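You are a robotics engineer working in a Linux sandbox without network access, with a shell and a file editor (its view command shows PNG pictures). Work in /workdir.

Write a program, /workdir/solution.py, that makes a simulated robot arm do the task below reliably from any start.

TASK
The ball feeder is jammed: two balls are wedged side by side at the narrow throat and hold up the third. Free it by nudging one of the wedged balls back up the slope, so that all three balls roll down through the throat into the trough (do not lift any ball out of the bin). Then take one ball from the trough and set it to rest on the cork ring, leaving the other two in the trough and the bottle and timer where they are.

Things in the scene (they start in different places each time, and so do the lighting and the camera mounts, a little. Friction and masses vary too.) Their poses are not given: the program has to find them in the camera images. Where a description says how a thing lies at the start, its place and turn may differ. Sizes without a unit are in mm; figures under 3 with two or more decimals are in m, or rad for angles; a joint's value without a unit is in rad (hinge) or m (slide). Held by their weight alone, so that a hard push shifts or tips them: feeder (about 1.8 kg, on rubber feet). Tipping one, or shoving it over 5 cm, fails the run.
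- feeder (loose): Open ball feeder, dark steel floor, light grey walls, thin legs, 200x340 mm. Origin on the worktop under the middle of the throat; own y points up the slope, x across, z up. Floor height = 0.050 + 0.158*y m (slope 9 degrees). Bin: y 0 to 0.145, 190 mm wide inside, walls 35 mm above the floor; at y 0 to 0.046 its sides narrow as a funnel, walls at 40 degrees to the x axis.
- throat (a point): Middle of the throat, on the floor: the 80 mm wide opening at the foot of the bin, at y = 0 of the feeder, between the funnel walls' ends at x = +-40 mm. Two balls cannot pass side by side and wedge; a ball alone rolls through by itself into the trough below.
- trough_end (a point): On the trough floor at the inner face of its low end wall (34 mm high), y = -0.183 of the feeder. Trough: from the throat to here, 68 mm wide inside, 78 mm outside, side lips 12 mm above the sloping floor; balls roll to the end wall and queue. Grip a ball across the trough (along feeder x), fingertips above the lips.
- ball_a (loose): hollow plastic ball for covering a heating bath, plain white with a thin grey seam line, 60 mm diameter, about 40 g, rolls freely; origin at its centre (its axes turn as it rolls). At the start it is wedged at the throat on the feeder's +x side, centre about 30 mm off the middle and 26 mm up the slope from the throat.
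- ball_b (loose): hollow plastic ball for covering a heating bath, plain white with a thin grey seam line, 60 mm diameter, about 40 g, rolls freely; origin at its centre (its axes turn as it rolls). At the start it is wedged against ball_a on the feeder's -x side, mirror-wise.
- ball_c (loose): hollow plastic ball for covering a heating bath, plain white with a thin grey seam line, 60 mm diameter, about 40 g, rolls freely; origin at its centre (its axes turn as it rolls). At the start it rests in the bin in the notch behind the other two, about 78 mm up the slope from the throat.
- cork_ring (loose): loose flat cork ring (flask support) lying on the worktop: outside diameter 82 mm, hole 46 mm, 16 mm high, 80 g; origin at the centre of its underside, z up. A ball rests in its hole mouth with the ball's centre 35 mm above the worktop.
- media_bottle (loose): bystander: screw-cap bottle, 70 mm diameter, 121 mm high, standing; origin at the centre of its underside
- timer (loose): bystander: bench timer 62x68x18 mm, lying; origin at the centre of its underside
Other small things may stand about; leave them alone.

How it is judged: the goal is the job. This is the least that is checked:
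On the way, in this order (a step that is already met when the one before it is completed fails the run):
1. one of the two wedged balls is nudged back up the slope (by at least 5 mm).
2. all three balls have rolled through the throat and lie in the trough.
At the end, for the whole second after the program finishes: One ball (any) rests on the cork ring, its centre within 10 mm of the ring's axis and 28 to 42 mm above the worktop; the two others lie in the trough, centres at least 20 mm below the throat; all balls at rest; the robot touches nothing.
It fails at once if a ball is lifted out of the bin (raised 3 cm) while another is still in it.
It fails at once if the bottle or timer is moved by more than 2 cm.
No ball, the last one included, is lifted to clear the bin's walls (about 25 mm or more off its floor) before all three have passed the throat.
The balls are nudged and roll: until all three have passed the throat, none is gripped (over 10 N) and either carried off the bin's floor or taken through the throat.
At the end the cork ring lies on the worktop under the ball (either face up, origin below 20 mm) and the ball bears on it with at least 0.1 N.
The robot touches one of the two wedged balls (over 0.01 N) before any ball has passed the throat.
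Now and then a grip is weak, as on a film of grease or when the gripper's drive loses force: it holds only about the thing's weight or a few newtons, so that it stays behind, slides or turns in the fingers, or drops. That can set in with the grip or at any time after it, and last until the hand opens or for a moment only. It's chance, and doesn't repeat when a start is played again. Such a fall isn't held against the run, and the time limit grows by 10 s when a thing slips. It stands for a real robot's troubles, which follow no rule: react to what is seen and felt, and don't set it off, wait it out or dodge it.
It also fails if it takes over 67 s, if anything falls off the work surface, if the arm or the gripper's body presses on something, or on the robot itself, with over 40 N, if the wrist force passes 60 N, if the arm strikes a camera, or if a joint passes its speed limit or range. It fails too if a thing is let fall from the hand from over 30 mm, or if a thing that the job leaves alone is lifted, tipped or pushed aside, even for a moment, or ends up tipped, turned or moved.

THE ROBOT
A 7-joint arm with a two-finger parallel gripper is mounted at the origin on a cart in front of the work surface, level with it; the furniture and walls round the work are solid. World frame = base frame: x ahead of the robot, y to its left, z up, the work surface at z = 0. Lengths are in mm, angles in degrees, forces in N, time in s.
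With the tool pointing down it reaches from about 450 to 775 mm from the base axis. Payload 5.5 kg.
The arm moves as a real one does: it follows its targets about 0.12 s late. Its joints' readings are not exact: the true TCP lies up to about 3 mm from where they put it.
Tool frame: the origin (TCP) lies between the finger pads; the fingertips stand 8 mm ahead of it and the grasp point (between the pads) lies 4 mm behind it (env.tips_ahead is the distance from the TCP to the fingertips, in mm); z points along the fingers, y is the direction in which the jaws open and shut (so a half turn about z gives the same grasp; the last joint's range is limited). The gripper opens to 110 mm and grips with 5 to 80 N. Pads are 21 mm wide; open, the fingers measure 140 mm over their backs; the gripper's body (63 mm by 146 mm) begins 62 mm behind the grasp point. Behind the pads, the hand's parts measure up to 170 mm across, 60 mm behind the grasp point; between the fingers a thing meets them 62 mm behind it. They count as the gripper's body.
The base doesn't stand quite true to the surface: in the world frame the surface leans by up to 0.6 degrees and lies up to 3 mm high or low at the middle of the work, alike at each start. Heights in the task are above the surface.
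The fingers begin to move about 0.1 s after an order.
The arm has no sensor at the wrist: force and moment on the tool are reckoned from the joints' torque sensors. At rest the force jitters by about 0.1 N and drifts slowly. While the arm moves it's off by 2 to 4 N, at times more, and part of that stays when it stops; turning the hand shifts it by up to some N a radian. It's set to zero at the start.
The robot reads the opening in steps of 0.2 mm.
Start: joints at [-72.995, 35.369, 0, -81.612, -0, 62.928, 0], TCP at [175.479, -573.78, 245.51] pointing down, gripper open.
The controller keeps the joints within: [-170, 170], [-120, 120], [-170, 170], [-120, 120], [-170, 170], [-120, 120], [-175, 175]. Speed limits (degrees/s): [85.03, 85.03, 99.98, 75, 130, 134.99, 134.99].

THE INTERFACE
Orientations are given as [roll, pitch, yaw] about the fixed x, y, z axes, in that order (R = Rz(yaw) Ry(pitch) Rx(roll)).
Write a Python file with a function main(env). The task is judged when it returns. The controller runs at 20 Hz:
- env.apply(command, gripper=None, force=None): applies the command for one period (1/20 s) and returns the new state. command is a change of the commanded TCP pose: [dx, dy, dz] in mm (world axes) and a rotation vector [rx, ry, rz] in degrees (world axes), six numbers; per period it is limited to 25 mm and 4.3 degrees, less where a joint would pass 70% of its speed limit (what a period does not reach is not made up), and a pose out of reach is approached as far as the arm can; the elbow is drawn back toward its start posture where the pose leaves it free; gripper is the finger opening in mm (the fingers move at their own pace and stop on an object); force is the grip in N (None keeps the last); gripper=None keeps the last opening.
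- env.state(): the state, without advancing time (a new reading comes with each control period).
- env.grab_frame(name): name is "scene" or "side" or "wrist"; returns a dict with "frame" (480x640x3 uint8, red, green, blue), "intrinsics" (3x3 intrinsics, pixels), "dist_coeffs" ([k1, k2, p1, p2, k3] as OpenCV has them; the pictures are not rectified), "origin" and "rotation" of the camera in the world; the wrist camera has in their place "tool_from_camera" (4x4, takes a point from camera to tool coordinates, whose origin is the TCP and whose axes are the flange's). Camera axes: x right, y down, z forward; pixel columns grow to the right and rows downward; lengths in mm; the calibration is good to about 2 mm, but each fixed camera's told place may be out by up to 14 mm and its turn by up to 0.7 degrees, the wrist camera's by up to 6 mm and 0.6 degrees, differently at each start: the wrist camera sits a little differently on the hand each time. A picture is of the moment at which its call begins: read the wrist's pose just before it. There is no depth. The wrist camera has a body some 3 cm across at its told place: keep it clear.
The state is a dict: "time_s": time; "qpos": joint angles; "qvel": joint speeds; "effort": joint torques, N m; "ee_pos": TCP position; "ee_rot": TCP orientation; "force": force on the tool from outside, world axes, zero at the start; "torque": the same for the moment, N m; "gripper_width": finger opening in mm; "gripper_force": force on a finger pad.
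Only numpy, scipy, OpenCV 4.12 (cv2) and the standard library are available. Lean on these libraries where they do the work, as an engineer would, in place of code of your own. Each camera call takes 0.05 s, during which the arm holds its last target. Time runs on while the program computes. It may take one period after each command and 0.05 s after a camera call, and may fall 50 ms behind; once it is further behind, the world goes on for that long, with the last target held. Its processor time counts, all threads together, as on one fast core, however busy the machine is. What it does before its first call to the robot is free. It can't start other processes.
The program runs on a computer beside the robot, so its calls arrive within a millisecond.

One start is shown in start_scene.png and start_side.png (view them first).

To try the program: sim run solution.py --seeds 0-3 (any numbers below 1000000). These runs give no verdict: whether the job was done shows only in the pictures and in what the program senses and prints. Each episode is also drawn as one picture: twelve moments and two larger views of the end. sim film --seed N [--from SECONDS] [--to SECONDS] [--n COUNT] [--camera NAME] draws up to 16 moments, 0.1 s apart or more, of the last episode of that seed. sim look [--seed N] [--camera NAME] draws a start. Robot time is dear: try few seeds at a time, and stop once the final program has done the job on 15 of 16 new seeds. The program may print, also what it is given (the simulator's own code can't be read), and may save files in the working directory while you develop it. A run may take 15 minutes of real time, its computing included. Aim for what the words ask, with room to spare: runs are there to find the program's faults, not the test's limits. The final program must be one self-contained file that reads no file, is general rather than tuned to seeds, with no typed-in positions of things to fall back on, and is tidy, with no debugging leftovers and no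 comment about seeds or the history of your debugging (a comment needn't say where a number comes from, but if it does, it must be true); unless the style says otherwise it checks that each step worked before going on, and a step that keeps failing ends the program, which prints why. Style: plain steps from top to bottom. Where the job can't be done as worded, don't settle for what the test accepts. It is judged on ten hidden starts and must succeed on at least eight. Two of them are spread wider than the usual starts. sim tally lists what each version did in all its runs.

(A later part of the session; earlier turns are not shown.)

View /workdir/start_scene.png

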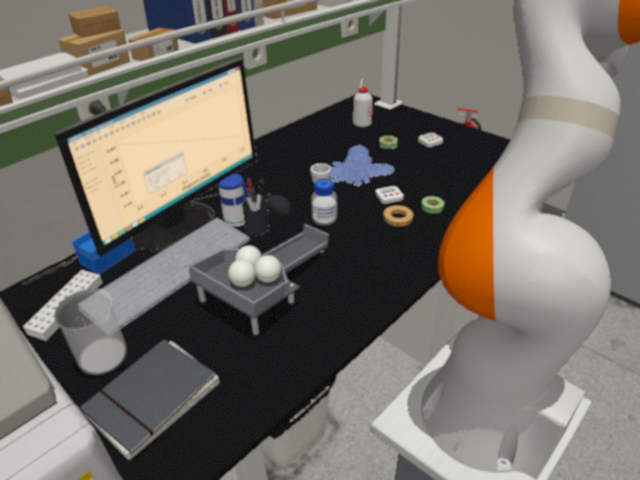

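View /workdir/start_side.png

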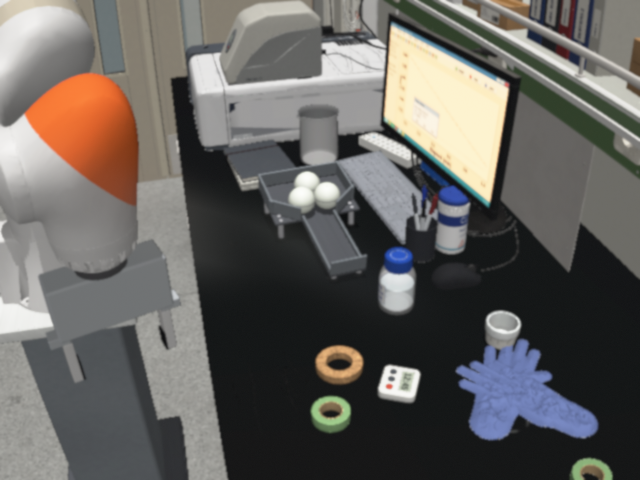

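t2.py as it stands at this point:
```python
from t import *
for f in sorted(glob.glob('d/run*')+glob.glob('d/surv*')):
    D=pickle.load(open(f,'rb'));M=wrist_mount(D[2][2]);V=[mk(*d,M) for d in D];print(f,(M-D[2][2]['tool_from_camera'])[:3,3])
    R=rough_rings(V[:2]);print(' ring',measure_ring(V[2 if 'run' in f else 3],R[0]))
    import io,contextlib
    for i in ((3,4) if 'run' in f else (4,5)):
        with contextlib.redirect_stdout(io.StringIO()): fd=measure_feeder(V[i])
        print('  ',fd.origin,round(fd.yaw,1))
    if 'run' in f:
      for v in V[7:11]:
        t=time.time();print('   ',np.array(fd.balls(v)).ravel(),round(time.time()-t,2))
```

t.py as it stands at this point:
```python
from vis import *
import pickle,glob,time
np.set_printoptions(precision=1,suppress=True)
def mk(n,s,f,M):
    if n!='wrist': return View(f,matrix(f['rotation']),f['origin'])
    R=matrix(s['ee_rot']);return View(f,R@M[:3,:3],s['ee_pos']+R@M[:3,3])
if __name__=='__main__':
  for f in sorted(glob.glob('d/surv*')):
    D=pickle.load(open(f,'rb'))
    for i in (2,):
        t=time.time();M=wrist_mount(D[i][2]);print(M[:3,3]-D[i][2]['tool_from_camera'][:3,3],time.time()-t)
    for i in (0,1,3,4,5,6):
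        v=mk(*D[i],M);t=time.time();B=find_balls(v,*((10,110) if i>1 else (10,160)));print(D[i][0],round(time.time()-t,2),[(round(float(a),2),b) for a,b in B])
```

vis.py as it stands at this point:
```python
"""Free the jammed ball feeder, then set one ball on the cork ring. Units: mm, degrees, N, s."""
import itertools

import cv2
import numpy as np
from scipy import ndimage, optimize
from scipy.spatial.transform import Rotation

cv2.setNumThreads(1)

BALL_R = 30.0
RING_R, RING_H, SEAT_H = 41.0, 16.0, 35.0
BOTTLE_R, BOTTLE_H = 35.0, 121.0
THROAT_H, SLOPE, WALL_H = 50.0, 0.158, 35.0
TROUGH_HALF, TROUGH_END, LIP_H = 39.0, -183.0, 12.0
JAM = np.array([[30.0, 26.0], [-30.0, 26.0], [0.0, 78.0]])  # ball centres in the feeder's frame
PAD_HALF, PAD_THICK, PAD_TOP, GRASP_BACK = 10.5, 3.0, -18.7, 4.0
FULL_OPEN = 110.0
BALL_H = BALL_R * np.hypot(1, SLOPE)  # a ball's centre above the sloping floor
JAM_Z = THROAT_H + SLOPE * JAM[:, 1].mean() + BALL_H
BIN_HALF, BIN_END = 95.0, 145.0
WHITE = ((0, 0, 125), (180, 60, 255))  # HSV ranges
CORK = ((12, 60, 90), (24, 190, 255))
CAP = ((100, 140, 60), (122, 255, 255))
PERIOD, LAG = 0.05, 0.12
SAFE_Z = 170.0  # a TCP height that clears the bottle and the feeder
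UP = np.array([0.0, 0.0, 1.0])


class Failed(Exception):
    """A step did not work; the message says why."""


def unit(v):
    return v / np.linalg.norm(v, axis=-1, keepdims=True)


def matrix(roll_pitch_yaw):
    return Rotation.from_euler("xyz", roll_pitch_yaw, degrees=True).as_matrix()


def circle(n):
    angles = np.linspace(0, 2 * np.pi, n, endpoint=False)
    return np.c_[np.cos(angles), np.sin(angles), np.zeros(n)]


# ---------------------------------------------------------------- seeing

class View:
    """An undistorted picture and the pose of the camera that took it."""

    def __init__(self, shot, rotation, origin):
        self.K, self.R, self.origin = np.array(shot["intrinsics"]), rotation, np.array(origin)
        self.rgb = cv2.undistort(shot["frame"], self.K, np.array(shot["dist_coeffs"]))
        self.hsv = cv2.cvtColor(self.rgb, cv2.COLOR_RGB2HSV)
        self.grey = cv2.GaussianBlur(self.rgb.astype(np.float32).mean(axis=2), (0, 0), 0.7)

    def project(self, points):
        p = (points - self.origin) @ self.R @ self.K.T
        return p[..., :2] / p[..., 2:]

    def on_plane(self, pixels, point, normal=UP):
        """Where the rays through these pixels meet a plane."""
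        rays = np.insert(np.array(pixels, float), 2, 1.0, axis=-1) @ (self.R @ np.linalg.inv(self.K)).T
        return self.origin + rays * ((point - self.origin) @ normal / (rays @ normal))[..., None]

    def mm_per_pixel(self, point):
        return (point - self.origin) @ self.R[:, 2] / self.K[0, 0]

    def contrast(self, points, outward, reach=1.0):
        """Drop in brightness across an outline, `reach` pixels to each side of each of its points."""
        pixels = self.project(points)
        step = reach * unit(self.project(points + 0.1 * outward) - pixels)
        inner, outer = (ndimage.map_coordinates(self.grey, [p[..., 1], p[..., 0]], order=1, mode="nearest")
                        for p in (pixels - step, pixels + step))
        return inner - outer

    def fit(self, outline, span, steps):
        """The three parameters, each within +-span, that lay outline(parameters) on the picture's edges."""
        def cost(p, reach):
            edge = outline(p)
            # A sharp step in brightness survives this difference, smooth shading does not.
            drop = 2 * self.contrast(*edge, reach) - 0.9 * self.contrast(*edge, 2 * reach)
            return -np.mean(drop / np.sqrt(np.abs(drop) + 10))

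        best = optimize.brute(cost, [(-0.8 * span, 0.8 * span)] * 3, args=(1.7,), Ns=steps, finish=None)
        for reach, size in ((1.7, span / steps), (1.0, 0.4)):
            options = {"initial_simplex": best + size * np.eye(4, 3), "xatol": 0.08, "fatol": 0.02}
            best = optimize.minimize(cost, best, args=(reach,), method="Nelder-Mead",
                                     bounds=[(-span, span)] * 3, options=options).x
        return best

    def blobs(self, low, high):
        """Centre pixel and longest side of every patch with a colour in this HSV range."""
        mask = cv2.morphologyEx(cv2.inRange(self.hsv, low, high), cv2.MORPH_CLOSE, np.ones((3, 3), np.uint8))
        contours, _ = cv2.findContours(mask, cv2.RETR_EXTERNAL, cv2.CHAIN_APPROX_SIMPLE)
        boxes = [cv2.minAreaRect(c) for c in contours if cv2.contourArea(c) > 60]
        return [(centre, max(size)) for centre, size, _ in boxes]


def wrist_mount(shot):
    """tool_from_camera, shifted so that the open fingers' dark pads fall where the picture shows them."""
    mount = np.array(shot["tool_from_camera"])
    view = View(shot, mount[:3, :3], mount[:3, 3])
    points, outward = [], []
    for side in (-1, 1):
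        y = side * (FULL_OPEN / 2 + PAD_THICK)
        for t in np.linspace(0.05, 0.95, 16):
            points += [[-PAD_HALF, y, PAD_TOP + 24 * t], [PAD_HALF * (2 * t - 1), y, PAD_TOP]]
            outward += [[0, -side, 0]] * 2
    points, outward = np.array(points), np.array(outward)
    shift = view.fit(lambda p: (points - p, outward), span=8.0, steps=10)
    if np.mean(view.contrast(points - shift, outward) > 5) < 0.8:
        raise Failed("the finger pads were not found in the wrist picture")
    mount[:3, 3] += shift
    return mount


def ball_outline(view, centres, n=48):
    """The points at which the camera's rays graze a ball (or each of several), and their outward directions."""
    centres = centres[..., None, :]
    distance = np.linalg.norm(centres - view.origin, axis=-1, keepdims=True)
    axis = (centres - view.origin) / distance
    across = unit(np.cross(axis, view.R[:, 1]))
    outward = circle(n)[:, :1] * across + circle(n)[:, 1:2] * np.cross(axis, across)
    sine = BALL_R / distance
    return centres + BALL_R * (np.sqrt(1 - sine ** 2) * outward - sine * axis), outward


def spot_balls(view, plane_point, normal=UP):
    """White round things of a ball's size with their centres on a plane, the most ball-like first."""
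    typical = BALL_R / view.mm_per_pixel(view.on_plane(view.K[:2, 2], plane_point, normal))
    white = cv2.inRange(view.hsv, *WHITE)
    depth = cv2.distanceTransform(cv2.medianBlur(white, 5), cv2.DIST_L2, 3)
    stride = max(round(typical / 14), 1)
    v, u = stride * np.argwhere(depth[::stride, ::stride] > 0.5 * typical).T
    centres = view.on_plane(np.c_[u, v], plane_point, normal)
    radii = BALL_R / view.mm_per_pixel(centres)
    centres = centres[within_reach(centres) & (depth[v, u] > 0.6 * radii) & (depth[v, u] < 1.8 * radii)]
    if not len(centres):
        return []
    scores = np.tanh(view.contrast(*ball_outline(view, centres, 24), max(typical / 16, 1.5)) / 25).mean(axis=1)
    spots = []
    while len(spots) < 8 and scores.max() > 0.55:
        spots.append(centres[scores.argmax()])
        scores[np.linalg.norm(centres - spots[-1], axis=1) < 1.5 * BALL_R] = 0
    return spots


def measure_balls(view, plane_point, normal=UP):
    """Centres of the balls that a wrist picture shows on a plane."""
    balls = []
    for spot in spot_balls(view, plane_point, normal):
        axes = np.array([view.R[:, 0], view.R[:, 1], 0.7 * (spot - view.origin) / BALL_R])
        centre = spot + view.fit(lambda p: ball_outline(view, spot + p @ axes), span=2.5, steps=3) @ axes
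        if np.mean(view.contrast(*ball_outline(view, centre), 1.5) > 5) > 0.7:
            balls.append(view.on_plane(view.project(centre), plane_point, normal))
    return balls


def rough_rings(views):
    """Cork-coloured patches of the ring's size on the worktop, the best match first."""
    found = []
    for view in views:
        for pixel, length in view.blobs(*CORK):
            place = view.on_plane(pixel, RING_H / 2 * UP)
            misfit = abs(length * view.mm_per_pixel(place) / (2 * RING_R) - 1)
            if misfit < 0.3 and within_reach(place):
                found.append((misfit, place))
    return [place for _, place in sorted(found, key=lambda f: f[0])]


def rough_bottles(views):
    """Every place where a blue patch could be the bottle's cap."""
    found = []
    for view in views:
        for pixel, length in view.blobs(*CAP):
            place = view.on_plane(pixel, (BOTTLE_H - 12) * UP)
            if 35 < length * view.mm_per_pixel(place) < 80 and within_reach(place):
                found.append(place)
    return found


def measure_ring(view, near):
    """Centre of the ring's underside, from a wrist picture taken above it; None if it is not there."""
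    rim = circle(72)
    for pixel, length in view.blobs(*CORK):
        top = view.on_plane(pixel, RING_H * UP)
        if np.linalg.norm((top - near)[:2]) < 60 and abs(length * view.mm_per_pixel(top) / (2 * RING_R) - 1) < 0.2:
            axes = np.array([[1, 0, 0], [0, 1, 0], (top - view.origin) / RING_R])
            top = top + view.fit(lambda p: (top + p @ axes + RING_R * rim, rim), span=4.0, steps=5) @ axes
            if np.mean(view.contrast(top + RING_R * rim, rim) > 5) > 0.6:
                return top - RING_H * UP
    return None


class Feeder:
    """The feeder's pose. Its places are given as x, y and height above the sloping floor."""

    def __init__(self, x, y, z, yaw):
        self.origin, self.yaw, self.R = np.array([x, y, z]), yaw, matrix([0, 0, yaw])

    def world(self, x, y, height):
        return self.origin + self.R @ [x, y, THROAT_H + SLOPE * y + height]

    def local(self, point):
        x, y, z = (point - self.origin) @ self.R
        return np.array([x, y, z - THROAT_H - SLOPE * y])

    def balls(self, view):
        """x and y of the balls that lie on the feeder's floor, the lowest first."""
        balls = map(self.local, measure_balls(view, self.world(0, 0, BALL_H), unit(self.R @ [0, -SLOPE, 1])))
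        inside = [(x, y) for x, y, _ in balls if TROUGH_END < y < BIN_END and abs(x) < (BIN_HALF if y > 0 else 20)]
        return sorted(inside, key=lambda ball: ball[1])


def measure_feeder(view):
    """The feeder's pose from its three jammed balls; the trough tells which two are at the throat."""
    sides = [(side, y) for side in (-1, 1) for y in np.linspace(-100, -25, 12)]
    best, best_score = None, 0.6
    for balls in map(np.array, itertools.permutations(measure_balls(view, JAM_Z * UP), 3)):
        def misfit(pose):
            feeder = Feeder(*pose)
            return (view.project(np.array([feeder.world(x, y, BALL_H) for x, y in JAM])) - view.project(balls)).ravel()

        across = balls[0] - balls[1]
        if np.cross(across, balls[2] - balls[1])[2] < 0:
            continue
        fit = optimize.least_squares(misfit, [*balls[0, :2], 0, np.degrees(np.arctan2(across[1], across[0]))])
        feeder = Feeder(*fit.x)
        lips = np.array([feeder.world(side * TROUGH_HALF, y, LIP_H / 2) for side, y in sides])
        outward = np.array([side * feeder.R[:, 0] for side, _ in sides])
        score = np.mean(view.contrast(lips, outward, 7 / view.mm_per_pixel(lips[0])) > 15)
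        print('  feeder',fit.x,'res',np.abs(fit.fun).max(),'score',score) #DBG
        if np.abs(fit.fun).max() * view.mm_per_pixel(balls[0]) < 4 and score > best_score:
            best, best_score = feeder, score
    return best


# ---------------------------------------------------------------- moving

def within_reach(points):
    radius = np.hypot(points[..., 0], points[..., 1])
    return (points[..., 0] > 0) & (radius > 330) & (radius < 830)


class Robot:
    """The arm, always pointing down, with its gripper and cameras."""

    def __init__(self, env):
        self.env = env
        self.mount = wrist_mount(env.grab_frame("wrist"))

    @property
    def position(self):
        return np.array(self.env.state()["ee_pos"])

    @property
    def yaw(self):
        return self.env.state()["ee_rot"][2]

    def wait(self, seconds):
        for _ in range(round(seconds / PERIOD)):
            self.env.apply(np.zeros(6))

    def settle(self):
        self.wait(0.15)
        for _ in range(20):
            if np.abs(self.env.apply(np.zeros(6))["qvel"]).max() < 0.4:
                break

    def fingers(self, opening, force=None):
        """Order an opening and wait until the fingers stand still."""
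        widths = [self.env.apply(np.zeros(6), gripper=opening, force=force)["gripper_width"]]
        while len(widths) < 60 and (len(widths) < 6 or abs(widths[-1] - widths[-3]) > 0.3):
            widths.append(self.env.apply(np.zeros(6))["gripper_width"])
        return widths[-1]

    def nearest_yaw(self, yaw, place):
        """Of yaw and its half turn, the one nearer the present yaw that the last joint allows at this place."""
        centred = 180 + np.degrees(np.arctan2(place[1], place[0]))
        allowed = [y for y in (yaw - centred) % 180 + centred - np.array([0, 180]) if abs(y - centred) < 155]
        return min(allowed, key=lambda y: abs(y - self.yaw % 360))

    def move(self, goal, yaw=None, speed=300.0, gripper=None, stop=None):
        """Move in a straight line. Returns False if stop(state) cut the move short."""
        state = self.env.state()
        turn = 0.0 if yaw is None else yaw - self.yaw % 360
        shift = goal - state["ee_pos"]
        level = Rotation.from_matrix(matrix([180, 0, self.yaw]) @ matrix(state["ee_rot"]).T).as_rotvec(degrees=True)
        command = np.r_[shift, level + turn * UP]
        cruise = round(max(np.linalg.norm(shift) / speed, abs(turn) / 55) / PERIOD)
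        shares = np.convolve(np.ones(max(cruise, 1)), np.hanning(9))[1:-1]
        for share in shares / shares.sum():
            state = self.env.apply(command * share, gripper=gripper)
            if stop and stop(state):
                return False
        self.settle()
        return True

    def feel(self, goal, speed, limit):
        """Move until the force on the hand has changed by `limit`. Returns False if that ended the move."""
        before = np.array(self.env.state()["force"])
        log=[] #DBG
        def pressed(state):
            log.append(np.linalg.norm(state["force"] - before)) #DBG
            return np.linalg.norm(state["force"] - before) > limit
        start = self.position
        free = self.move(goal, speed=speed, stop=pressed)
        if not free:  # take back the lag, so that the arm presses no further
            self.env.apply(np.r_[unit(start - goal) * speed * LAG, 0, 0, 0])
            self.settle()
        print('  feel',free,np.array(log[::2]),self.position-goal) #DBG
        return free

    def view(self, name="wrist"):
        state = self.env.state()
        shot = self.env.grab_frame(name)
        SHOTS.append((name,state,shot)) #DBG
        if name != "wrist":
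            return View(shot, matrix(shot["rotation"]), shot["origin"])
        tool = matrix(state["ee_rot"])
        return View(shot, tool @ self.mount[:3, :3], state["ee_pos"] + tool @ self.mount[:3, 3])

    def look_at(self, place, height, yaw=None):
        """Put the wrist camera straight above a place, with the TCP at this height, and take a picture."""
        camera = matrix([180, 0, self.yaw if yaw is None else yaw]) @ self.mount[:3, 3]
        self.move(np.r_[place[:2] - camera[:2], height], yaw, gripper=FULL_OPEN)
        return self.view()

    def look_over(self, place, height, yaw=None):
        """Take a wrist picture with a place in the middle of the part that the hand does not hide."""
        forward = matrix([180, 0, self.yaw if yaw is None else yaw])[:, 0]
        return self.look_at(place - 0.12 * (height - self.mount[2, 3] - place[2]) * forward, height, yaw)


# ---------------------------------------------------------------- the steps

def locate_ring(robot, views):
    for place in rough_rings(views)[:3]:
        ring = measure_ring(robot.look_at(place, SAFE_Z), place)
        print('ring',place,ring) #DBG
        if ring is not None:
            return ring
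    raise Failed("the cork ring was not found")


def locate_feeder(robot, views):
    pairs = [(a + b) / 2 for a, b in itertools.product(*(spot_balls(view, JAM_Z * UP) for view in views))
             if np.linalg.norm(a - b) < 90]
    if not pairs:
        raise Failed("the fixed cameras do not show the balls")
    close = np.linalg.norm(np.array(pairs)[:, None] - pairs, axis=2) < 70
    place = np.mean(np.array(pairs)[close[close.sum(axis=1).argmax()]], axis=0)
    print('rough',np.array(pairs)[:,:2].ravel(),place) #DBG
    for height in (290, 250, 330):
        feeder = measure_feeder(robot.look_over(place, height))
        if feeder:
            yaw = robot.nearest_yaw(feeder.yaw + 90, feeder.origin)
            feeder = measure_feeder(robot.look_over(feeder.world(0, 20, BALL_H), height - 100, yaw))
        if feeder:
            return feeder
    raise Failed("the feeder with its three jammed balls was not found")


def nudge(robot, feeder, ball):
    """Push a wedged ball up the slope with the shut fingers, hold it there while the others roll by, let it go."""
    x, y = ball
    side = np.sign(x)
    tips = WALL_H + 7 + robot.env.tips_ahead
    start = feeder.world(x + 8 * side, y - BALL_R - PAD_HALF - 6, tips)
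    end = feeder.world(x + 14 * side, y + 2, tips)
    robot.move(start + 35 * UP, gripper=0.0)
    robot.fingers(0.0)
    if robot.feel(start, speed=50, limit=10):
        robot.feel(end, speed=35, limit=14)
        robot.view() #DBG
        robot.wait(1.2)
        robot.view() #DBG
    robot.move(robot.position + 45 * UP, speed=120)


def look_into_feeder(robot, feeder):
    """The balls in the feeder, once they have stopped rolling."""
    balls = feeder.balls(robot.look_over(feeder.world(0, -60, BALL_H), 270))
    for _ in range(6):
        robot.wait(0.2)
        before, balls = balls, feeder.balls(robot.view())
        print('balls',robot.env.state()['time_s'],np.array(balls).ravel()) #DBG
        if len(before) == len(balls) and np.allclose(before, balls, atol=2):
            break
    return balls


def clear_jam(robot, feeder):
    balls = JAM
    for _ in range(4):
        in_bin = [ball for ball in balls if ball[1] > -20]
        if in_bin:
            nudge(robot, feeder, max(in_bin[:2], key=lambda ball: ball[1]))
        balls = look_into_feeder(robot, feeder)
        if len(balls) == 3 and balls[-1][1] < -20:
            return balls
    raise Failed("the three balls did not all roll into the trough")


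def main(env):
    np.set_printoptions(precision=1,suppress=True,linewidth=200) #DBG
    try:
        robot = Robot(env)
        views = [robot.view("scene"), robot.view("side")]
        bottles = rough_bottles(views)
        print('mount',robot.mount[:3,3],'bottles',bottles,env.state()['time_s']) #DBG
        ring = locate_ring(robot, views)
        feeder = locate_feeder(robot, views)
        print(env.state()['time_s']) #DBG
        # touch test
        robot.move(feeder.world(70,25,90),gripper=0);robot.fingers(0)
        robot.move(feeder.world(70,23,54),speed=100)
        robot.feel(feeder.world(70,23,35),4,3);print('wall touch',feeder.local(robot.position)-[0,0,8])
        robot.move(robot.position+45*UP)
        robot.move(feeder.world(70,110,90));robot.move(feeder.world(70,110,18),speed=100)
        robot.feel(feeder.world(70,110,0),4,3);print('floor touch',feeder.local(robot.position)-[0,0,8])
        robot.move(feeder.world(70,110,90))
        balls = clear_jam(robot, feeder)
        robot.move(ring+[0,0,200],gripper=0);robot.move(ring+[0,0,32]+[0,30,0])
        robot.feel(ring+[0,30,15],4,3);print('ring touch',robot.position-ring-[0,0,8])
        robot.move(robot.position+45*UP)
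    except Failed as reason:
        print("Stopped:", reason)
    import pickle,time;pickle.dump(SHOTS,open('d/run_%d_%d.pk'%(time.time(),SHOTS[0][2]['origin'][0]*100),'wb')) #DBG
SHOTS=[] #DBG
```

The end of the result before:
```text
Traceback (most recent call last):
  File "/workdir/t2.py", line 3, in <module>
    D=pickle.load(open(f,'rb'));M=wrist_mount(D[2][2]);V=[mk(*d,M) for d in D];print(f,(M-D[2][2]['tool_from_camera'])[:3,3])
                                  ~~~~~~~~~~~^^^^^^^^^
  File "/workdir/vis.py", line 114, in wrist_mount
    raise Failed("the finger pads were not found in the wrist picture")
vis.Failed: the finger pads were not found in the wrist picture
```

```bash
cd /workdir; python3 - <<'E'
s=open('vis.py').read()
s=s.replace('def fit(self, outline, span, steps):','def fit(self, outline, span, steps, blur):').replace('args=(1.7,)','args=(blur,)').replace('((1.7, span / steps)','((blur, span / steps)')
s=s.replace('''that lay outline(parameters) on the picture's edges."""''','''that lay outline(parameters) on the picture's edges.

        A grid of `steps` a side, which counts edges up to `blur` pixels off, gives the start for a fine fit.
        """''')
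s=s.replace('span=8.0, steps=10','span=8.0, steps=11, blur=3.0').replace("span=4.0, steps=5","span=4.0, steps=5, blur=2.5").replace("span=2.5, steps=3","span=2.5, steps=3, blur=1.7")
open('vis.py','w').write(s)
E
python3 t2.py
cat > t4.py <<'E'
from t import *
# robustness of the pad fit to larger errors in the told mount
rng=np.random.default_rng(0)
for f in sorted(glob.glob('d/surv*')):
    D=pickle.load(open(f,'rb'));sh=D[2][2];M=wrist_mount(sh);e=[]
    for k in range(12):
        s2=dict(sh);T=M.copy();T[:3,3]+=unit(rng.normal(size=3))*rng.uniform(3,7.5);s2['tool_from_camera']=T
        try:e.append(np.linalg.norm(wrist_mount(s2)-M))
        except Failed:e.append(-1)
    print(np.array(e))
E
python3 t4.py
```

```text
d/run_1799216655_-13871.pk [-2.9 -4.   1.2]
 ring [ 333.1 -279.     1.4]
   [599.8 102.1   6.5] 15.2
   [599.4 101.6   6. ] 15.1
    [  11.3 -156.9   -9.3 -102.    11.2  -46. ] 0.4
    [  11.3 -157.    -9.5 -102.    11.4  -46. ] 0.41
    [  11.5 -157.1   -9.4 -102.    11.5  -46. ] 0.39
    [  11.4 -157.1   -9.4 -102.    11.4  -46.1] 0.37
d/run_1799216656_-15340.pk [-0.4  0.1  2.6]
 ring [ 408.2 -237.5    2.4]
   [611.4 -67.2   5. ] 2.4
   [610.9 -67.8   5.2] 2.4
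    [  11.7 -157.2   -9.  -101.7   -3.9  -42.7] 0.26
    [  11.6 -157.2   -9.1 -101.7   -1.6  -42.9] 0.26
    [  11.6 -157.2   -9.1 -101.7    4.5  -44. ] 0.27
    [  11.6 -157.3   -9.1 -101.7   11.4  -46. ] 0.3
d/run_1799216658_-16556.pk [-5.4  0.8 -0.2]
 ring [ 615.9 -295.     1.6]
   [519.9  31.    5. ] -14.9
   [520.3  31.6   4.7] -14.9
    [  11.8 -157.6   -9.2 -102.3   -0.9  -43.1] 0.35
    [  11.8 -157.5   -8.9 -102.2    9.7  -45.4] 0.33
    [  11.7 -157.6   -9.2 -102.2   11.5  -46. ] 0.31
d/surv_1799215870812.pk [-3.5  1.8  2.1]
 ring [ 494.1 -285.2    3.8]
   [539.1 101.5   5. ] -16.5
   [537.5 100.7   5.1] -16.8
d/surv_1799215873287.pk [-5.1  0.6  0.3]
 ring [ 614.9 -294.8    3.7]
   [519.6  32.3   5.6] -14.9
   [519.8  31.9   4.5] -14.8
d/surv_1799215873526.pk [-2.6 -4.1  1.8]
 ring [ 332.2 -276.9   -1.6]
   [600.4 102.5   6.4] 15.0
   [599.7 102.1   5.3] 15.2
[0.  0.  0.  0.  0.  0.1 0.  0.  0.  0.  0.  0.1]
[0.1 0.  0.1 0.1 0.  0.1 0.1 0.  0.1 0.1 0.1 0. ]
[0.  0.1 0.  0.  0.  0.  0.  0.  0.1 0.  0.  0. ]
```

```bash
cd /workdir; python3 - <<'E'
s=open('vis.py').read()
s=s.replace('self.rgb.astype(np.float32).mean(axis=2)','self.rgb.min(axis=2).astype(np.float32)')
a=s.index('    def move(');b=s.index('    def feel')
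s=s[:a]+'''    def move(self, goal, yaw=None, speed=260.0, gripper=None, stop=None):
        """Move in a straight line. Returns False if stop(state) cut the move short."""
        yaw = self.yaw if yaw is None else yaw
        for _ in range(2):  # a second pass makes up what the joints' speed limits held back
            state = self.env.state()
            shift, turn = goal - state["ee_pos"], yaw - self.yaw
            level = Rotation.from_matrix(matrix([180, 0, self.yaw]) @ matrix(state["ee_rot"]).T)
            command = np.r_[shift, level.as_rotvec(degrees=True) + turn * UP]
            cruise = round(max(np.linalg.norm(shift) / speed, abs(turn) / 50) / PERIOD)
            shares = np.convolve(np.ones(max(cruise, 1)), np.hanning(9))[1:-1]
            for share in shares / shares.sum():
                state = self.env.apply(command * share, gripper=gripper)
                if stop and stop(state):
                    return False
            self.settle()
            if np.linalg.norm(goal - self.position) < 1 and abs(yaw - self.yaw) < 1:
                break
            print('  second pass',goal-self.position,yaw-self.yaw) #DBG
        return True

'''+s[b:]
s=s.replace('return self.env.state()["ee_rot"][2]','''state = self.env.state()
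        centred = centred_yaw(state["ee_pos"])
        return (state["ee_rot"][2] - centred + 180) % 360 - 180 + centred''')
a=s.index('    def nearest_yaw');b=s.index('    def move(')
s=s[:a]+'''    def nearest_yaw(self, yaw, place):
        """Of yaw and its half turn, the one nearer the present yaw that the last joint allows at this place."""
        centred = centred_yaw(place)
        options = centred + (yaw - centred) % 180 - np.array([0, 180])
        return min(options[np.abs(options - centred) < 155], key=lambda option: abs(option - self.yaw))

'''+s[b:]
s=s.replace('''class Robot:''','''def centred_yaw(place):
    """The hand's yaw over a place when the last joint is in the middle of its range."""
    return 180 + np.degrees(np.arctan2(place[1], place[0]))


class Robot:''')
s=s.replace("tips = WALL_H + 7 +","tips = WALL_H + 5 +").replace("side = np.sign(x)","side = np.copysign(1, x)")
s=s.replace('''        robot.view() #DBG
        robot.wait(1.2)
        robot.view() #DBG
''','''        robot.wait(0.8)
''')
a=s.index('def clear_jam')
s=s[:a]+'''def all_in_trough(balls, count):
    return len(balls) == count and all(y < -20 for _, y in balls)


def clear_jam(robot, feeder):
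    """Nudge until the three balls lie in the trough; returns their places there."""
    balls = JAM
    for _ in range(4):
        wedged = [ball for ball in balls if ball[1] > 5][:2]
        if wedged:
            nudge(robot, feeder, max(wedged, key=lambda ball: ball[1]))
        balls = look_into_feeder(robot, feeder)
        if all_in_trough(balls, 3):
            return balls
    raise Failed("the three balls did not all roll into the trough")


def free_yaw(robot, place, bottles, view=None):
    """A yaw near the present one at which the hand, low over a place, is clear of the bottle.

    Given a picture of the place, the fingers are also kept over the bare, dark worktop.
    """
    def cost(yaw):
        axes = matrix([0, 0, yaw])
        gaps = [np.linalg.norm(np.maximum(np.abs((bottle - place) @ axes)[:2] - HAND_HALF, 0)) for bottle in bottles]
        crowding = max(BOTTLE_R + 45 - min(gaps, default=np.inf), 0)
        if view:
            feet = [[x, side * y, -10] for x in (-14, 0, 14) for y in (44, 54, 64) for side in (-1, 1)]
            u, v = view.project(place + feet @ axes.T).T
            crowding += 60 * np.mean(ndimage.map_coordinates(view.hsv[..., 2], [v, u], order=0) > 100)
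        return crowding + 0.05 * abs(yaw - robot.yaw)

    return min((robot.nearest_yaw(robot.yaw + turn, place) for turn in range(0, 180, 10)), key=cost)


def grip(robot, ball, yaw, normal=UP):
    """Close the fingers on the middle of a ball, after a last look from just above. True if they hold it."""
    robot.move(ball + 75 * UP, yaw, gripper=FULL_OPEN)
    seen = [b for b in measure_balls(robot.view(), ball, normal) if np.linalg.norm(b - ball) < BALL_R]
    print('grip',ball,seen,robot.env.state()['time_s']) #DBG
    if not seen:
        return False
    if not robot.feel(seen[0] + 45 * UP, speed=120, limit=12):
        return False
    robot.fingers(2 * BALL_R + 28)
    if not robot.feel(seen[0] - GRASP_BACK * UP, speed=60, limit=12):
        return False
    return abs(robot.fingers(0.0, GRIP_FORCE) - 2 * BALL_R) < 4


def carry(robot, ring, bottles, height):
    """Lift the ball to a height, take it to the ring and seat it there. False if it slipped on the way."""
    held = robot.env.state()["gripper_width"]
    log=[] #DBG

    def slipping(state):
        log.append((state['time_s'],state['gripper_width'],state['gripper_force'],*state['ee_pos'])) #DBG
        return state["gripper_width"] < held - 2

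    seat = ring + (SEAT_H - GRASP_BACK) * UP
    start = np.r_[robot.position[:2], height]
    end = np.r_[seat[:2], max(height - SLOPE * np.linalg.norm((seat - start)[:2]), seat[2] + 60)]
    path = np.linspace(start, end, 30)[:, :2]
    if any(np.linalg.norm(path - bottle[:2], axis=1).min() < BOTTLE_R + 80 for bottle in bottles):
        start[2] = end[2] = SAFE_Z
    yaw=free_yaw(robot, seat, bottles);print('carry',start,end,yaw,robot.yaw) #DBG
    arrived = (robot.move(start, speed=100, stop=slipping)
               and robot.move(end, free_yaw(robot, seat, bottles), speed=130, stop=slipping)
               and robot.move(seat + 14 * UP, speed=100, stop=slipping))
    L=np.array(log);print('  width',L[::3,1],'\\n  force',L[::3,2]) #DBG
    if not arrived or np.ptp(L[:,2])>3: print('SLIP',L[-30:]) #DBG
    if not arrived:
        return False
    robot.feel(seat - 2 * UP, speed=10, limit=4)
    return not slipping(robot.env.state())


def let_go(robot):
    robot.fingers(2 * BALL_R + 28)
    robot.move(np.r_[robot.position[:2], max(SAFE_Z, robot.position[2])], speed=200)


def find_loose_ball(robot, start_views, surface):
    """The centre of a ball that fell on the worktop, once it lies still, and a wrist picture of it."""
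    plane = (surface + BALL_R) * UP
    before = []
    for _ in range(20):
        spots = []
        for name, start_view in start_views.items():
            view = robot.view(name)
            for spot in spot_balls(view, plane):
                u, v = view.project(spot).astype(int)
                if view.grey[v, u] > start_view.grey[v, u] + 50:
                    spots.append(spot)
        print('loose',robot.env.state()['time_s'],spots) #DBG
        for spot in spots:
            if any(np.linalg.norm(spot - earlier) < 6 for earlier in before):
                view = robot.look_over(spot, SAFE_Z + 30)
                for ball in measure_balls(view, plane):
                    if np.linalg.norm(ball - spot) < 70:
                        return ball, view
        before = spots
        robot.wait(0.3)
    raise Failed("a ball fell and was not found lying within reach")


def main(env):
    np.set_printoptions(precision=1,suppress=True,linewidth=200) #DBG
    try:
        robot = Robot(env)
        views = {name: robot.view(name) for name in ("scene", "side")}
        bottles = rough_bottles(views.values())
        print('mount',robot.mount[:3,3],'bottles',bottles,env.state()['time_s']) #DBG
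        ring = locate_ring(robot, views.values())
        feeder = locate_feeder(robot, views.values())
        balls = clear_jam(robot, feeder)

        for _ in range(4):
            if all_in_trough(balls, 3):
                ball = feeder.world(*balls[-1], BALL_H)
                held = grip(robot, ball, robot.nearest_yaw(feeder.yaw + 90, ball), feeder.normal)
                height = ball[2] + 2 * BALL_R + 10
            elif all_in_trough(balls, 2):
                ball, view = find_loose_ball(robot, views, ring[2])
                held = grip(robot, ball, free_yaw(robot, ball, bottles, view))
                height = SAFE_Z
            else:
                raise Failed("fewer than two balls are left in the trough, or one is back in the bin")
            if held:
                carry(robot, ring, bottles, height)
            let_go(robot)

            view = robot.look_at(ring, SAFE_Z)
            again = measure_ring(view, ring)
            ring = ring if again is None else again
            on=measure_balls(view, ring + SEAT_H * UP);print('check',again,on,env.state()['time_s']) #DBG
            seated = any(np.linalg.norm((b - ring)[:2]) < 6 for b in measure_balls(view, ring + SEAT_H * UP))
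            balls = look_into_feeder(robot, feeder)
            if seated and all_in_trough(balls, 2):
                print("Done: one ball rests on the cork ring and two lie in the trough.")
                break
        else:
            raise Failed("no ball would stay on the cork ring")
    except Failed as reason:
        print("Stopped:", reason)
    import pickle,time;pickle.dump(SHOTS,open('d/run_%d_%d.pk'%(time.time(),SHOTS[0][2]['origin'][0]*100),'wb')) #DBG
SHOTS=[] #DBG
'''
s=s.replace("robot.look_over(feeder.world(0, -60, BALL_H), 270)","robot.look_over(middle, 270, robot.nearest_yaw(feeder.yaw + 90, middle))").replace('''have stopped rolling."""
''','''have stopped rolling."""
    middle = feeder.world(0, -60, BALL_H)
''')
s=s.replace("unit(self.R @ [0, -SLOPE, 1])))","self.normal))").replace("matrix([0, 0, yaw])\n\n    def world","matrix([0, 0, yaw])\n        self.normal = unit(self.R @ [0, -SLOPE, 1])\n\n    def world")
s=s.replace("FULL_OPEN = 110.0","HAND_HALF = np.array([32.0, 85.0])\nFULL_OPEN, GRIP_FORCE = 110.0, 20.0").replace("SAFE_Z = 170.0  # a TCP height that clears the bottle and the feeder","SAFE_Z = 175.0  # a TCP height at which even a held ball clears the bottle and the feeder")
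s=s.replace("        print('  feeder',fit.x,'res',np.abs(fit.fun).max(),'score',score) #DBG","        if score>.45:print('  feeder',fit.x,'res %.2f'%np.abs(fit.fun).max(),'score %.2f'%score) #DBG")
s=s.replace("np.array(log[::2]),","'max %.1f'%max(log),")
open('vis.py','w').write(s)
E
python3 t2.py | grep -v feeder | cut -c1-90; mkdir -p old; mv d/run* old; sim run vis.py --seeds 4-7
```

```text
d/run_1799216655_-13871.pk [-2.9 -4.   1.2]
 ring [ 333.1 -278.9    0.3]
   [599.9 101.9   7.5] 15.2
   [599.3 101.7   5.9] 15.1
    [  11.4 -160.    -9.4 -102.1   11.4  -46.1] 0.64
    [  11.3 -160.1   -9.5 -102.1   11.5  -46.1] 0.67
    [  11.4 -160.1   -9.4 -102.    11.5  -46.1] 0.63
    [  11.3 -160.1   -9.4 -102.1   11.6  -46.1] 0.59
d/run_1799216656_-15340.pk [-0.4  0.2  2.7]
 ring [ 408.1 -237.6    1.1]
   [611.4 -67.2   4.8] 2.4
   [611.  -67.8   5.1] 2.4
    [  11.6 -157.3   -9.1 -101.7   -3.9  -42.7] 0.33
    [  11.6 -157.3   -9.1 -101.7   -1.7  -42.9] 0.36
    [  11.5 -157.2   -9.1 -101.8    4.5  -44. ] 0.38
    [  11.5 -157.3   -9.2 -101.7   11.4  -46. ] 0.46
d/run_1799216658_-16556.pk [-5.5  0.8 -0.2]
 ring [ 615.9 -295.2    0.6]
   [519.9  30.9   5.1] -14.9
   [520.2  31.5   4.9] -14.9
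    [  11.7 -157.5   -9.2 -102.3   -0.8  -43.1] 0.51
    [  11.7 -157.4   -8.9 -102.2    9.6  -45.3] 0.47
    [  11.7 -157.4   -9.  -102.2   11.4  -46. ] 0.36
d/surv_1799215870812.pk [-3.5  1.8  2.1]
 ring [ 494.  -285.3    2.2]
   [539.1 101.5   5. ] -16.5
   [537.4 100.7   5.3] -16.8
d/surv_1799215873287.pk [-5.1  0.7  0.3]
 ring [ 615.6 -294.9    0.8]
   [519.6  32.2   5.4] -15.0
   [519.9  31.9   4.6] -14.8
d/surv_1799215873526.pk [-2.6 -4.2  1.7]
 ring [ 331.4 -276.8   -2.8]
   [600.5 102.5   6.3] 15.1
   [599.7 102.2   5.3] 15.2
seed 4: ran (32.25 s, 0.55 s of it while the program computed)
  peaks (forces smoothed over 0.04 s; joint_speed as a share of its limit): {'wrist_N': 9.58, 'joint_speed': 0.43}
  printed:
    mount [ -68.9   25.  -134.4] bottles [array([ 670.2, -255.3,  109. ]), array([ 665.3, -265.1,  109. ])] 0.2167
    ring [ 461.9 -232.1    8. ] [ 470.7 -229.1    0.5]
    rough [553.  126.5 583.5 120.2 575.8 151.1 525.6 105.3 556.1  99.  548.3 129.8] [557.1 122.   87.2]
      feeder [557.   73.9   4.9 -14.3] res 0.19 score 1.00
      feeder [556.9  73.2   5.4 -14.4] res 0.12 score 1.00
      feel True max 2.6 [-0.  0.  0.]
      feel True max 2.1 [ 0. -0. -0.]
    balls 15.25 [  11.1 -160.3   10.7  -97.9   -9.8  -42.1]
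    grip [537.   34.9  79.1] [array([536.5,  34.3,  79. ])] 16.25
      feel True max 3.0 [ 0. -0.  0.]
      feel True max 3.1 [-0.  0.  0.]
    carry [536.5  34.3 149.1] [ 470.7 -229.1  106.2] 75.59261304520072 75.59261304520072
      width [59.3 59.3 59.3 59.3 59.3 59.3 59.3 59.3 59.3 59.3 59.3 59.3 59.3 59.3 59.3 59.3 59.3 59.3 59.3 59.3 59.3 59.3 59.3 59.3 59.3 59.3 59.3 59.3 59.3] 
      force [20. 20. 20. 20. 20. 20. 20. 20. 20. 20. 20. 20. 20. 20. 20. 20. 20. 20. 20. 20. 20. 20. 20. 20. 20. 20. 20. 20. 20.]
      feel False max 6.7 [ 0.  -0.1  4.7]
    check [ 471.4 -228.9   -0.2] [array([ 471.2, -229. ,   34.8])] 28.25
    balls 30.95 [  10.4 -157.2   10.5  -97.6]
    Done: one ball rests on the cork ring and two lie in the trough.
seed 5: ran (33.38 s, 0.33 s of it while the program computed)
  peaks (forces smoothed over 0.04 s; joint_speed as a share of its limit): {'wrist_N': 5.2, 'joint_speed': 0.47}
  printed:
    mount [ -66.4   26.3 -132.2] bottles [array([ 693.7, -265.7,  109. ]), array([ 678.2, -251. ,  109. ]), array([ 806.9, -140.2,  109. ])] 0.2417
    ring [ 537.  -336.2    8. ] [ 541.7 -351.8    0.4]
    rough [564.8  47.7 532.9  53.1 552.6  78.7 540.6  25.5 508.6  30.9 528.4  56.5 568.3  24.5 536.4  29.9] [541.6  43.3  87.2]
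      feeder [534.2 -11.6   4.2  -8.2] res 0.15 score 1.00
      feeder [534.  -11.5   4.1  -8.4] res 0.05 score 1.00
      feel True max 1.6 [-0.  0.  0.]
      feel True max 3.2 [ 0. -0. -0.]
    balls 16.0833 [   9.2 -161.5   12.6  -99.    -8.7  -42.7]
    grip [519.2 -52.5  77.7] [array([519.5, -52.4,  77.7])] 17.1333
      feel True max 2.6 [-0. -0.  0.]
      feel True max 2.7 [-0. -0.  0.]
    carry [519.5 -52.4 147.7] [ 541.7 -351.8  100.2] 81.63373088950652 81.63373088950654
      width [59.3 59.3 59.3 59.3 59.3 59.3 59.3 59.3 59.3 59.3 59.3 59.3 59.3 59.3 59.3 59.3 59.3 59.3 59.3 59.3 59.3 59.3 59.3 59.3 59.3 59.3 59.3 59.3 59.3 59.3 59.3] 
      force [20. 20. 20. 20. 20. 20. 20. 20. 20. 20. 20. 20. 20. 20. 20. 20. 20. 20. 20. 20. 20. 20. 20. 20. 20. 20. 20. 20. 20. 20. 20.]
      feel False max 5.1 [0.1 0.  4.2]
    check [ 541.5 -351.6   -0.1] [array([ 541.4, -352. ,   34.9])] 29.3333
    balls 32.0833 [   9.7 -161.6   12.5  -98.7]
    Done: one ball rests on the cork ring and two lie in the trough.
seed 6: ran (33.56 s, 0.66 s of it while the program computed)
  peaks (forces smoothed over 0.04 s; joint_speed as a share of its limit): {'wrist_N': 11.68, 'joint_speed': 0.51}
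  printed:
    mount [ -70.4   26.7 -125.5] bottles [array([ 673.5, -279.6,  109. ]), array([ 664.6, -261.6,  109. ])] 0.2583
      second pass [-20.4  13.9  -6.6] 0.004030091652410306
      second pass [-22.   10.2  -5.9] 0.005836306182018802
    ring [ 383.  -212.8    8. ] [ 373.9 -231.2    0.2]
    rough [ 605.6 -312.   563.5   84.9  531.8   89.2  551.1  115.9  541.    61.6  509.3   65.9  528.6   92.6] [537.6  85.   87.2]
      feeder [523.5  24.2   3.6  -4.5] res 0.33 score 1.00
      feeder [523.6  23.5   4.4  -4.4] res 0.09 score 1.00
      feel True max 3.4 [-0. -0.  0.]
      feel True max 3.3 [-0. -0. -0.]
    balls 16.1 [  10.6 -157.3   -9.8 -101.7    0.4  -42.8]
    balls 16.4167 [  10.6 -157.3   -9.9 -101.7   10.8  -45.6]
    balls 16.7333 [  10.7 -157.3   -9.9 -101.6   11.   -45.7]
    grip [531.  -23.   77.5] [array([530.2, -23.4,  77.4])] 17.7833
      feel True max 2.7 [ 0. -0.  0.]
      feel True max 2.3 [-0.  0.  0.]
    carry [530.2 -23.4 147.5] [ 373.9 -231.2  106.4] 85.61063155789441 85.6106315578944
      width [59.3 59.3 59.3 59.3 59.3 59.3 59.5 59.3 59.3 59.3 59.3 59.3 59.3 59.3 59.3 59.3 59.3 59.3 59.3 59.3 59.3 59.3 59.3 59.3 59.3 59.3 59.3 59.3 59.3] 
      force [20.  20.  20.  20.  20.  20.   4.4 20.  20.  20.  20.  20.  20.  20.  20.  20.  20.  20.  20.  20.  20.  20.  20.  20.  20.  20.  20.  20.  20. ]
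    SLIP [[  23.7   59.3   20.   412.6 -179.9  116.6]
     [  23.7   59.3   20.   408.8 -185.   115.6]
     [  23.8   59.3   20.   404.9 -190.   114.6]
     [  23.8   59.3   20.   401.1 -195.1  113.6]
     [  23.9   59.3   20.   397.3 -200.2  112.6]
     [  23.9   59.3   20.   393.5 -205.2  111.6]
     [  24.    59.3   20.   389.7 -210.3  110.6]
     [  24.    59.3   20.   385.9 -215.3  109.6]
     [  24.1   59.3   20.   382.4 -220.   108.7]
     [  24.1   59.3   20.   379.3 -224.1  107.9]
     [  24.2   59.3   20.   376.9 -227.1  107.3]
     [  24.2   59.3   20.   375.4 -229.2  106.9]
     [  24.5   59.3   20.   373.9 -231.1  106.5]
     [  24.5   59.3   20.   373.9 -231.2  106.4]
     [  24.6   59.3   20.   373.9 -231.2  106. ]
     [  24.6   59.3   20.   373.9 -231.2  105. ]
     [  24.7   59.3   20.   374.  -231.2  103. ]
     [  24.7   59.3   20.   374.  -231.2  100. ]
     [  24.8   59.3   20.   374.  -231.2   96. ]
     [  24.8   59.3   20.   374.  -231.2   91.5]
     [  24.9   59.3   20.   373.9 -231.2   86.6]
     [  24.9   59.3   20.   373.9 -231.2   81.6]
     [  25.    59.3   20.   373.9 -231.2   76.5]
     [  25.    59.3   20.   373.9 -231.3   71.4]
     [  25.1   59.3   20.   373.9 -231.2   66.3]
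     [  25.1   59.3   20.   373.9 -231.2   61.3]
     [  25.2   59.3   20.   373.9 -231.2   56.6]
     [  25.2   59.3   20.   373.8 -231.2   52.5]
     [  25.3   59.3   20.   373.8 -231.2   49.4]
     [  25.3   59.3   20.   373.8 -231.2   47.3]]
      feel False max 8.6 [-0.  -0.1 11.7]
      second pass [-10.1   4.9  -2.7] -0.008013665568739725
      second pass [-10.    4.4  -2.6] 0.009955470164598523
    check [ 374.2 -231.2    0.4] [array([ 374.1, -231.4,   35.4]), array([ 538.6, -124.8,   35.4])] 29.5333
    balls 32.2583 [  10.7 -157.2   -9.7 -101.5]
    Done: one ball rests on the cork ring and two lie in the trough.
seed 7: ran (37.52 s, 0.32 s of it while the program computed)
  peaks (forces smoothed over 0.04 s; joint_speed as a share of its limit): {'wrist_N': 5.83, 'joint_speed': 0.69}
  printed:
    mount [ -70.2   23.3 -128.2] bottles [array([ 717.4, -291.5,  109. ]), array([ 733.3, -293.2,  109. ])] 0.2167
    ring [ 623.1 -304.     8. ] [ 630.1 -318.     0.2]
    rough [423.6 144.6 455.5 138.9 445.  174.2 398.7 122.3 430.5 116.6] [430.7 139.3  87.2]
      feeder [440.7  80.8   4.6  -9.6] res 0.23 score 0.96
      feeder [441.3  80.1   5.   -9.5] res 0.18 score 1.00
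      feel True max 2.4 [-0. -0.  0.]
      feel True max 3.4 [-0. -0. -0.]
    balls 15.7167 [   7.3 -156.5   10.5  -97.8  -10.   -42.1]
    grip [424.5  40.3  78.7] [array([424.6,  39.3,  78.5])] 16.7667
      feel True max 2.0 [-0. -0.  0.]
      feel True max 2.4 [-0.  0.  0.]
    carry [424.5  39.4 175. ] [ 630.1 -318.   175. ] 20.46843643444683 80.46843643444683
      width [59.3 59.3 59.3 59.3 59.3 59.3 59.3 59.3 59.3 59.3 59.3 59.3 59.3 59.3 59.3 59.3 59.3 59.3 59.3 59.3 59.3 59.3 59.3 59.3 59.3 59.3 59.3 59.3 59.3 59.3 59.3 59.3 59.3 59.3 59.3 59.3 59.3 59.3 59.3
     59.3 59.3 59.3 59.3] 
      force [20. 20. 20. 20. 20. 20. 20. 20. 20. 20. 20. 20. 20. 20. 20. 20. 20. 20. 20. 20. 20. 20. 20. 20. 20. 20. 20. 20. 20. 20. 20. 20. 20. 20. 20. 20. 20. 20. 20. 20. 20. 20. 20.]
      feel False max 4.5 [ 0.1 -0.1  4.8]
    check [ 631.  -317.4    0. ] [array([ 630.7, -317.5,   35. ])] 32.6667
      second pass [-2.2  2.5  0.7] 0.4596796809388053
    balls 36.2167 [   7.3 -156.3   10.4  -97.5]
    Done: one ball rests on the cork ring and two lie in the trough.
seed 4 drawn, picture: /workdir/pics/film_14_4.png
seed 5 drawn, picture: /workdir/pics/film_14_5.png
seed 6 drawn, picture: /workdir/pics/film_14_6.png
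seed 7 drawn, picture: /workdir/pics/film_14_7.png
4 run
```

View /workdir/pics/film_14_7.png

```bash
cd /workdir; sim film --seed 7 --from 8.5 --to 14 --n 16 --camera side
```

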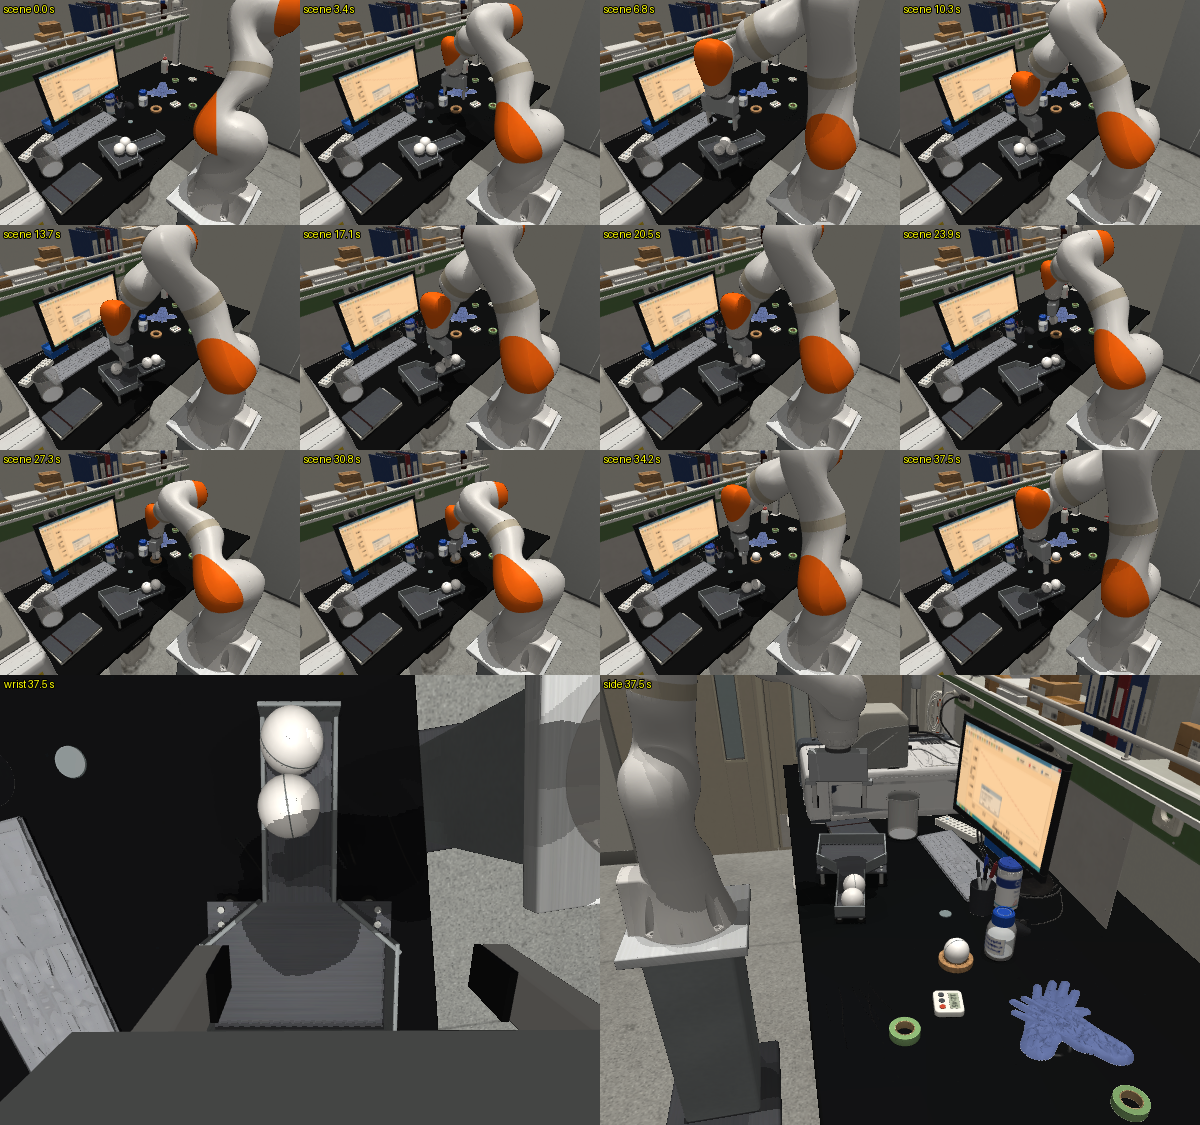

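```text
picture: /workdir/pics/part_0_7.png
```

View /workdir/pics/part_0_7.png

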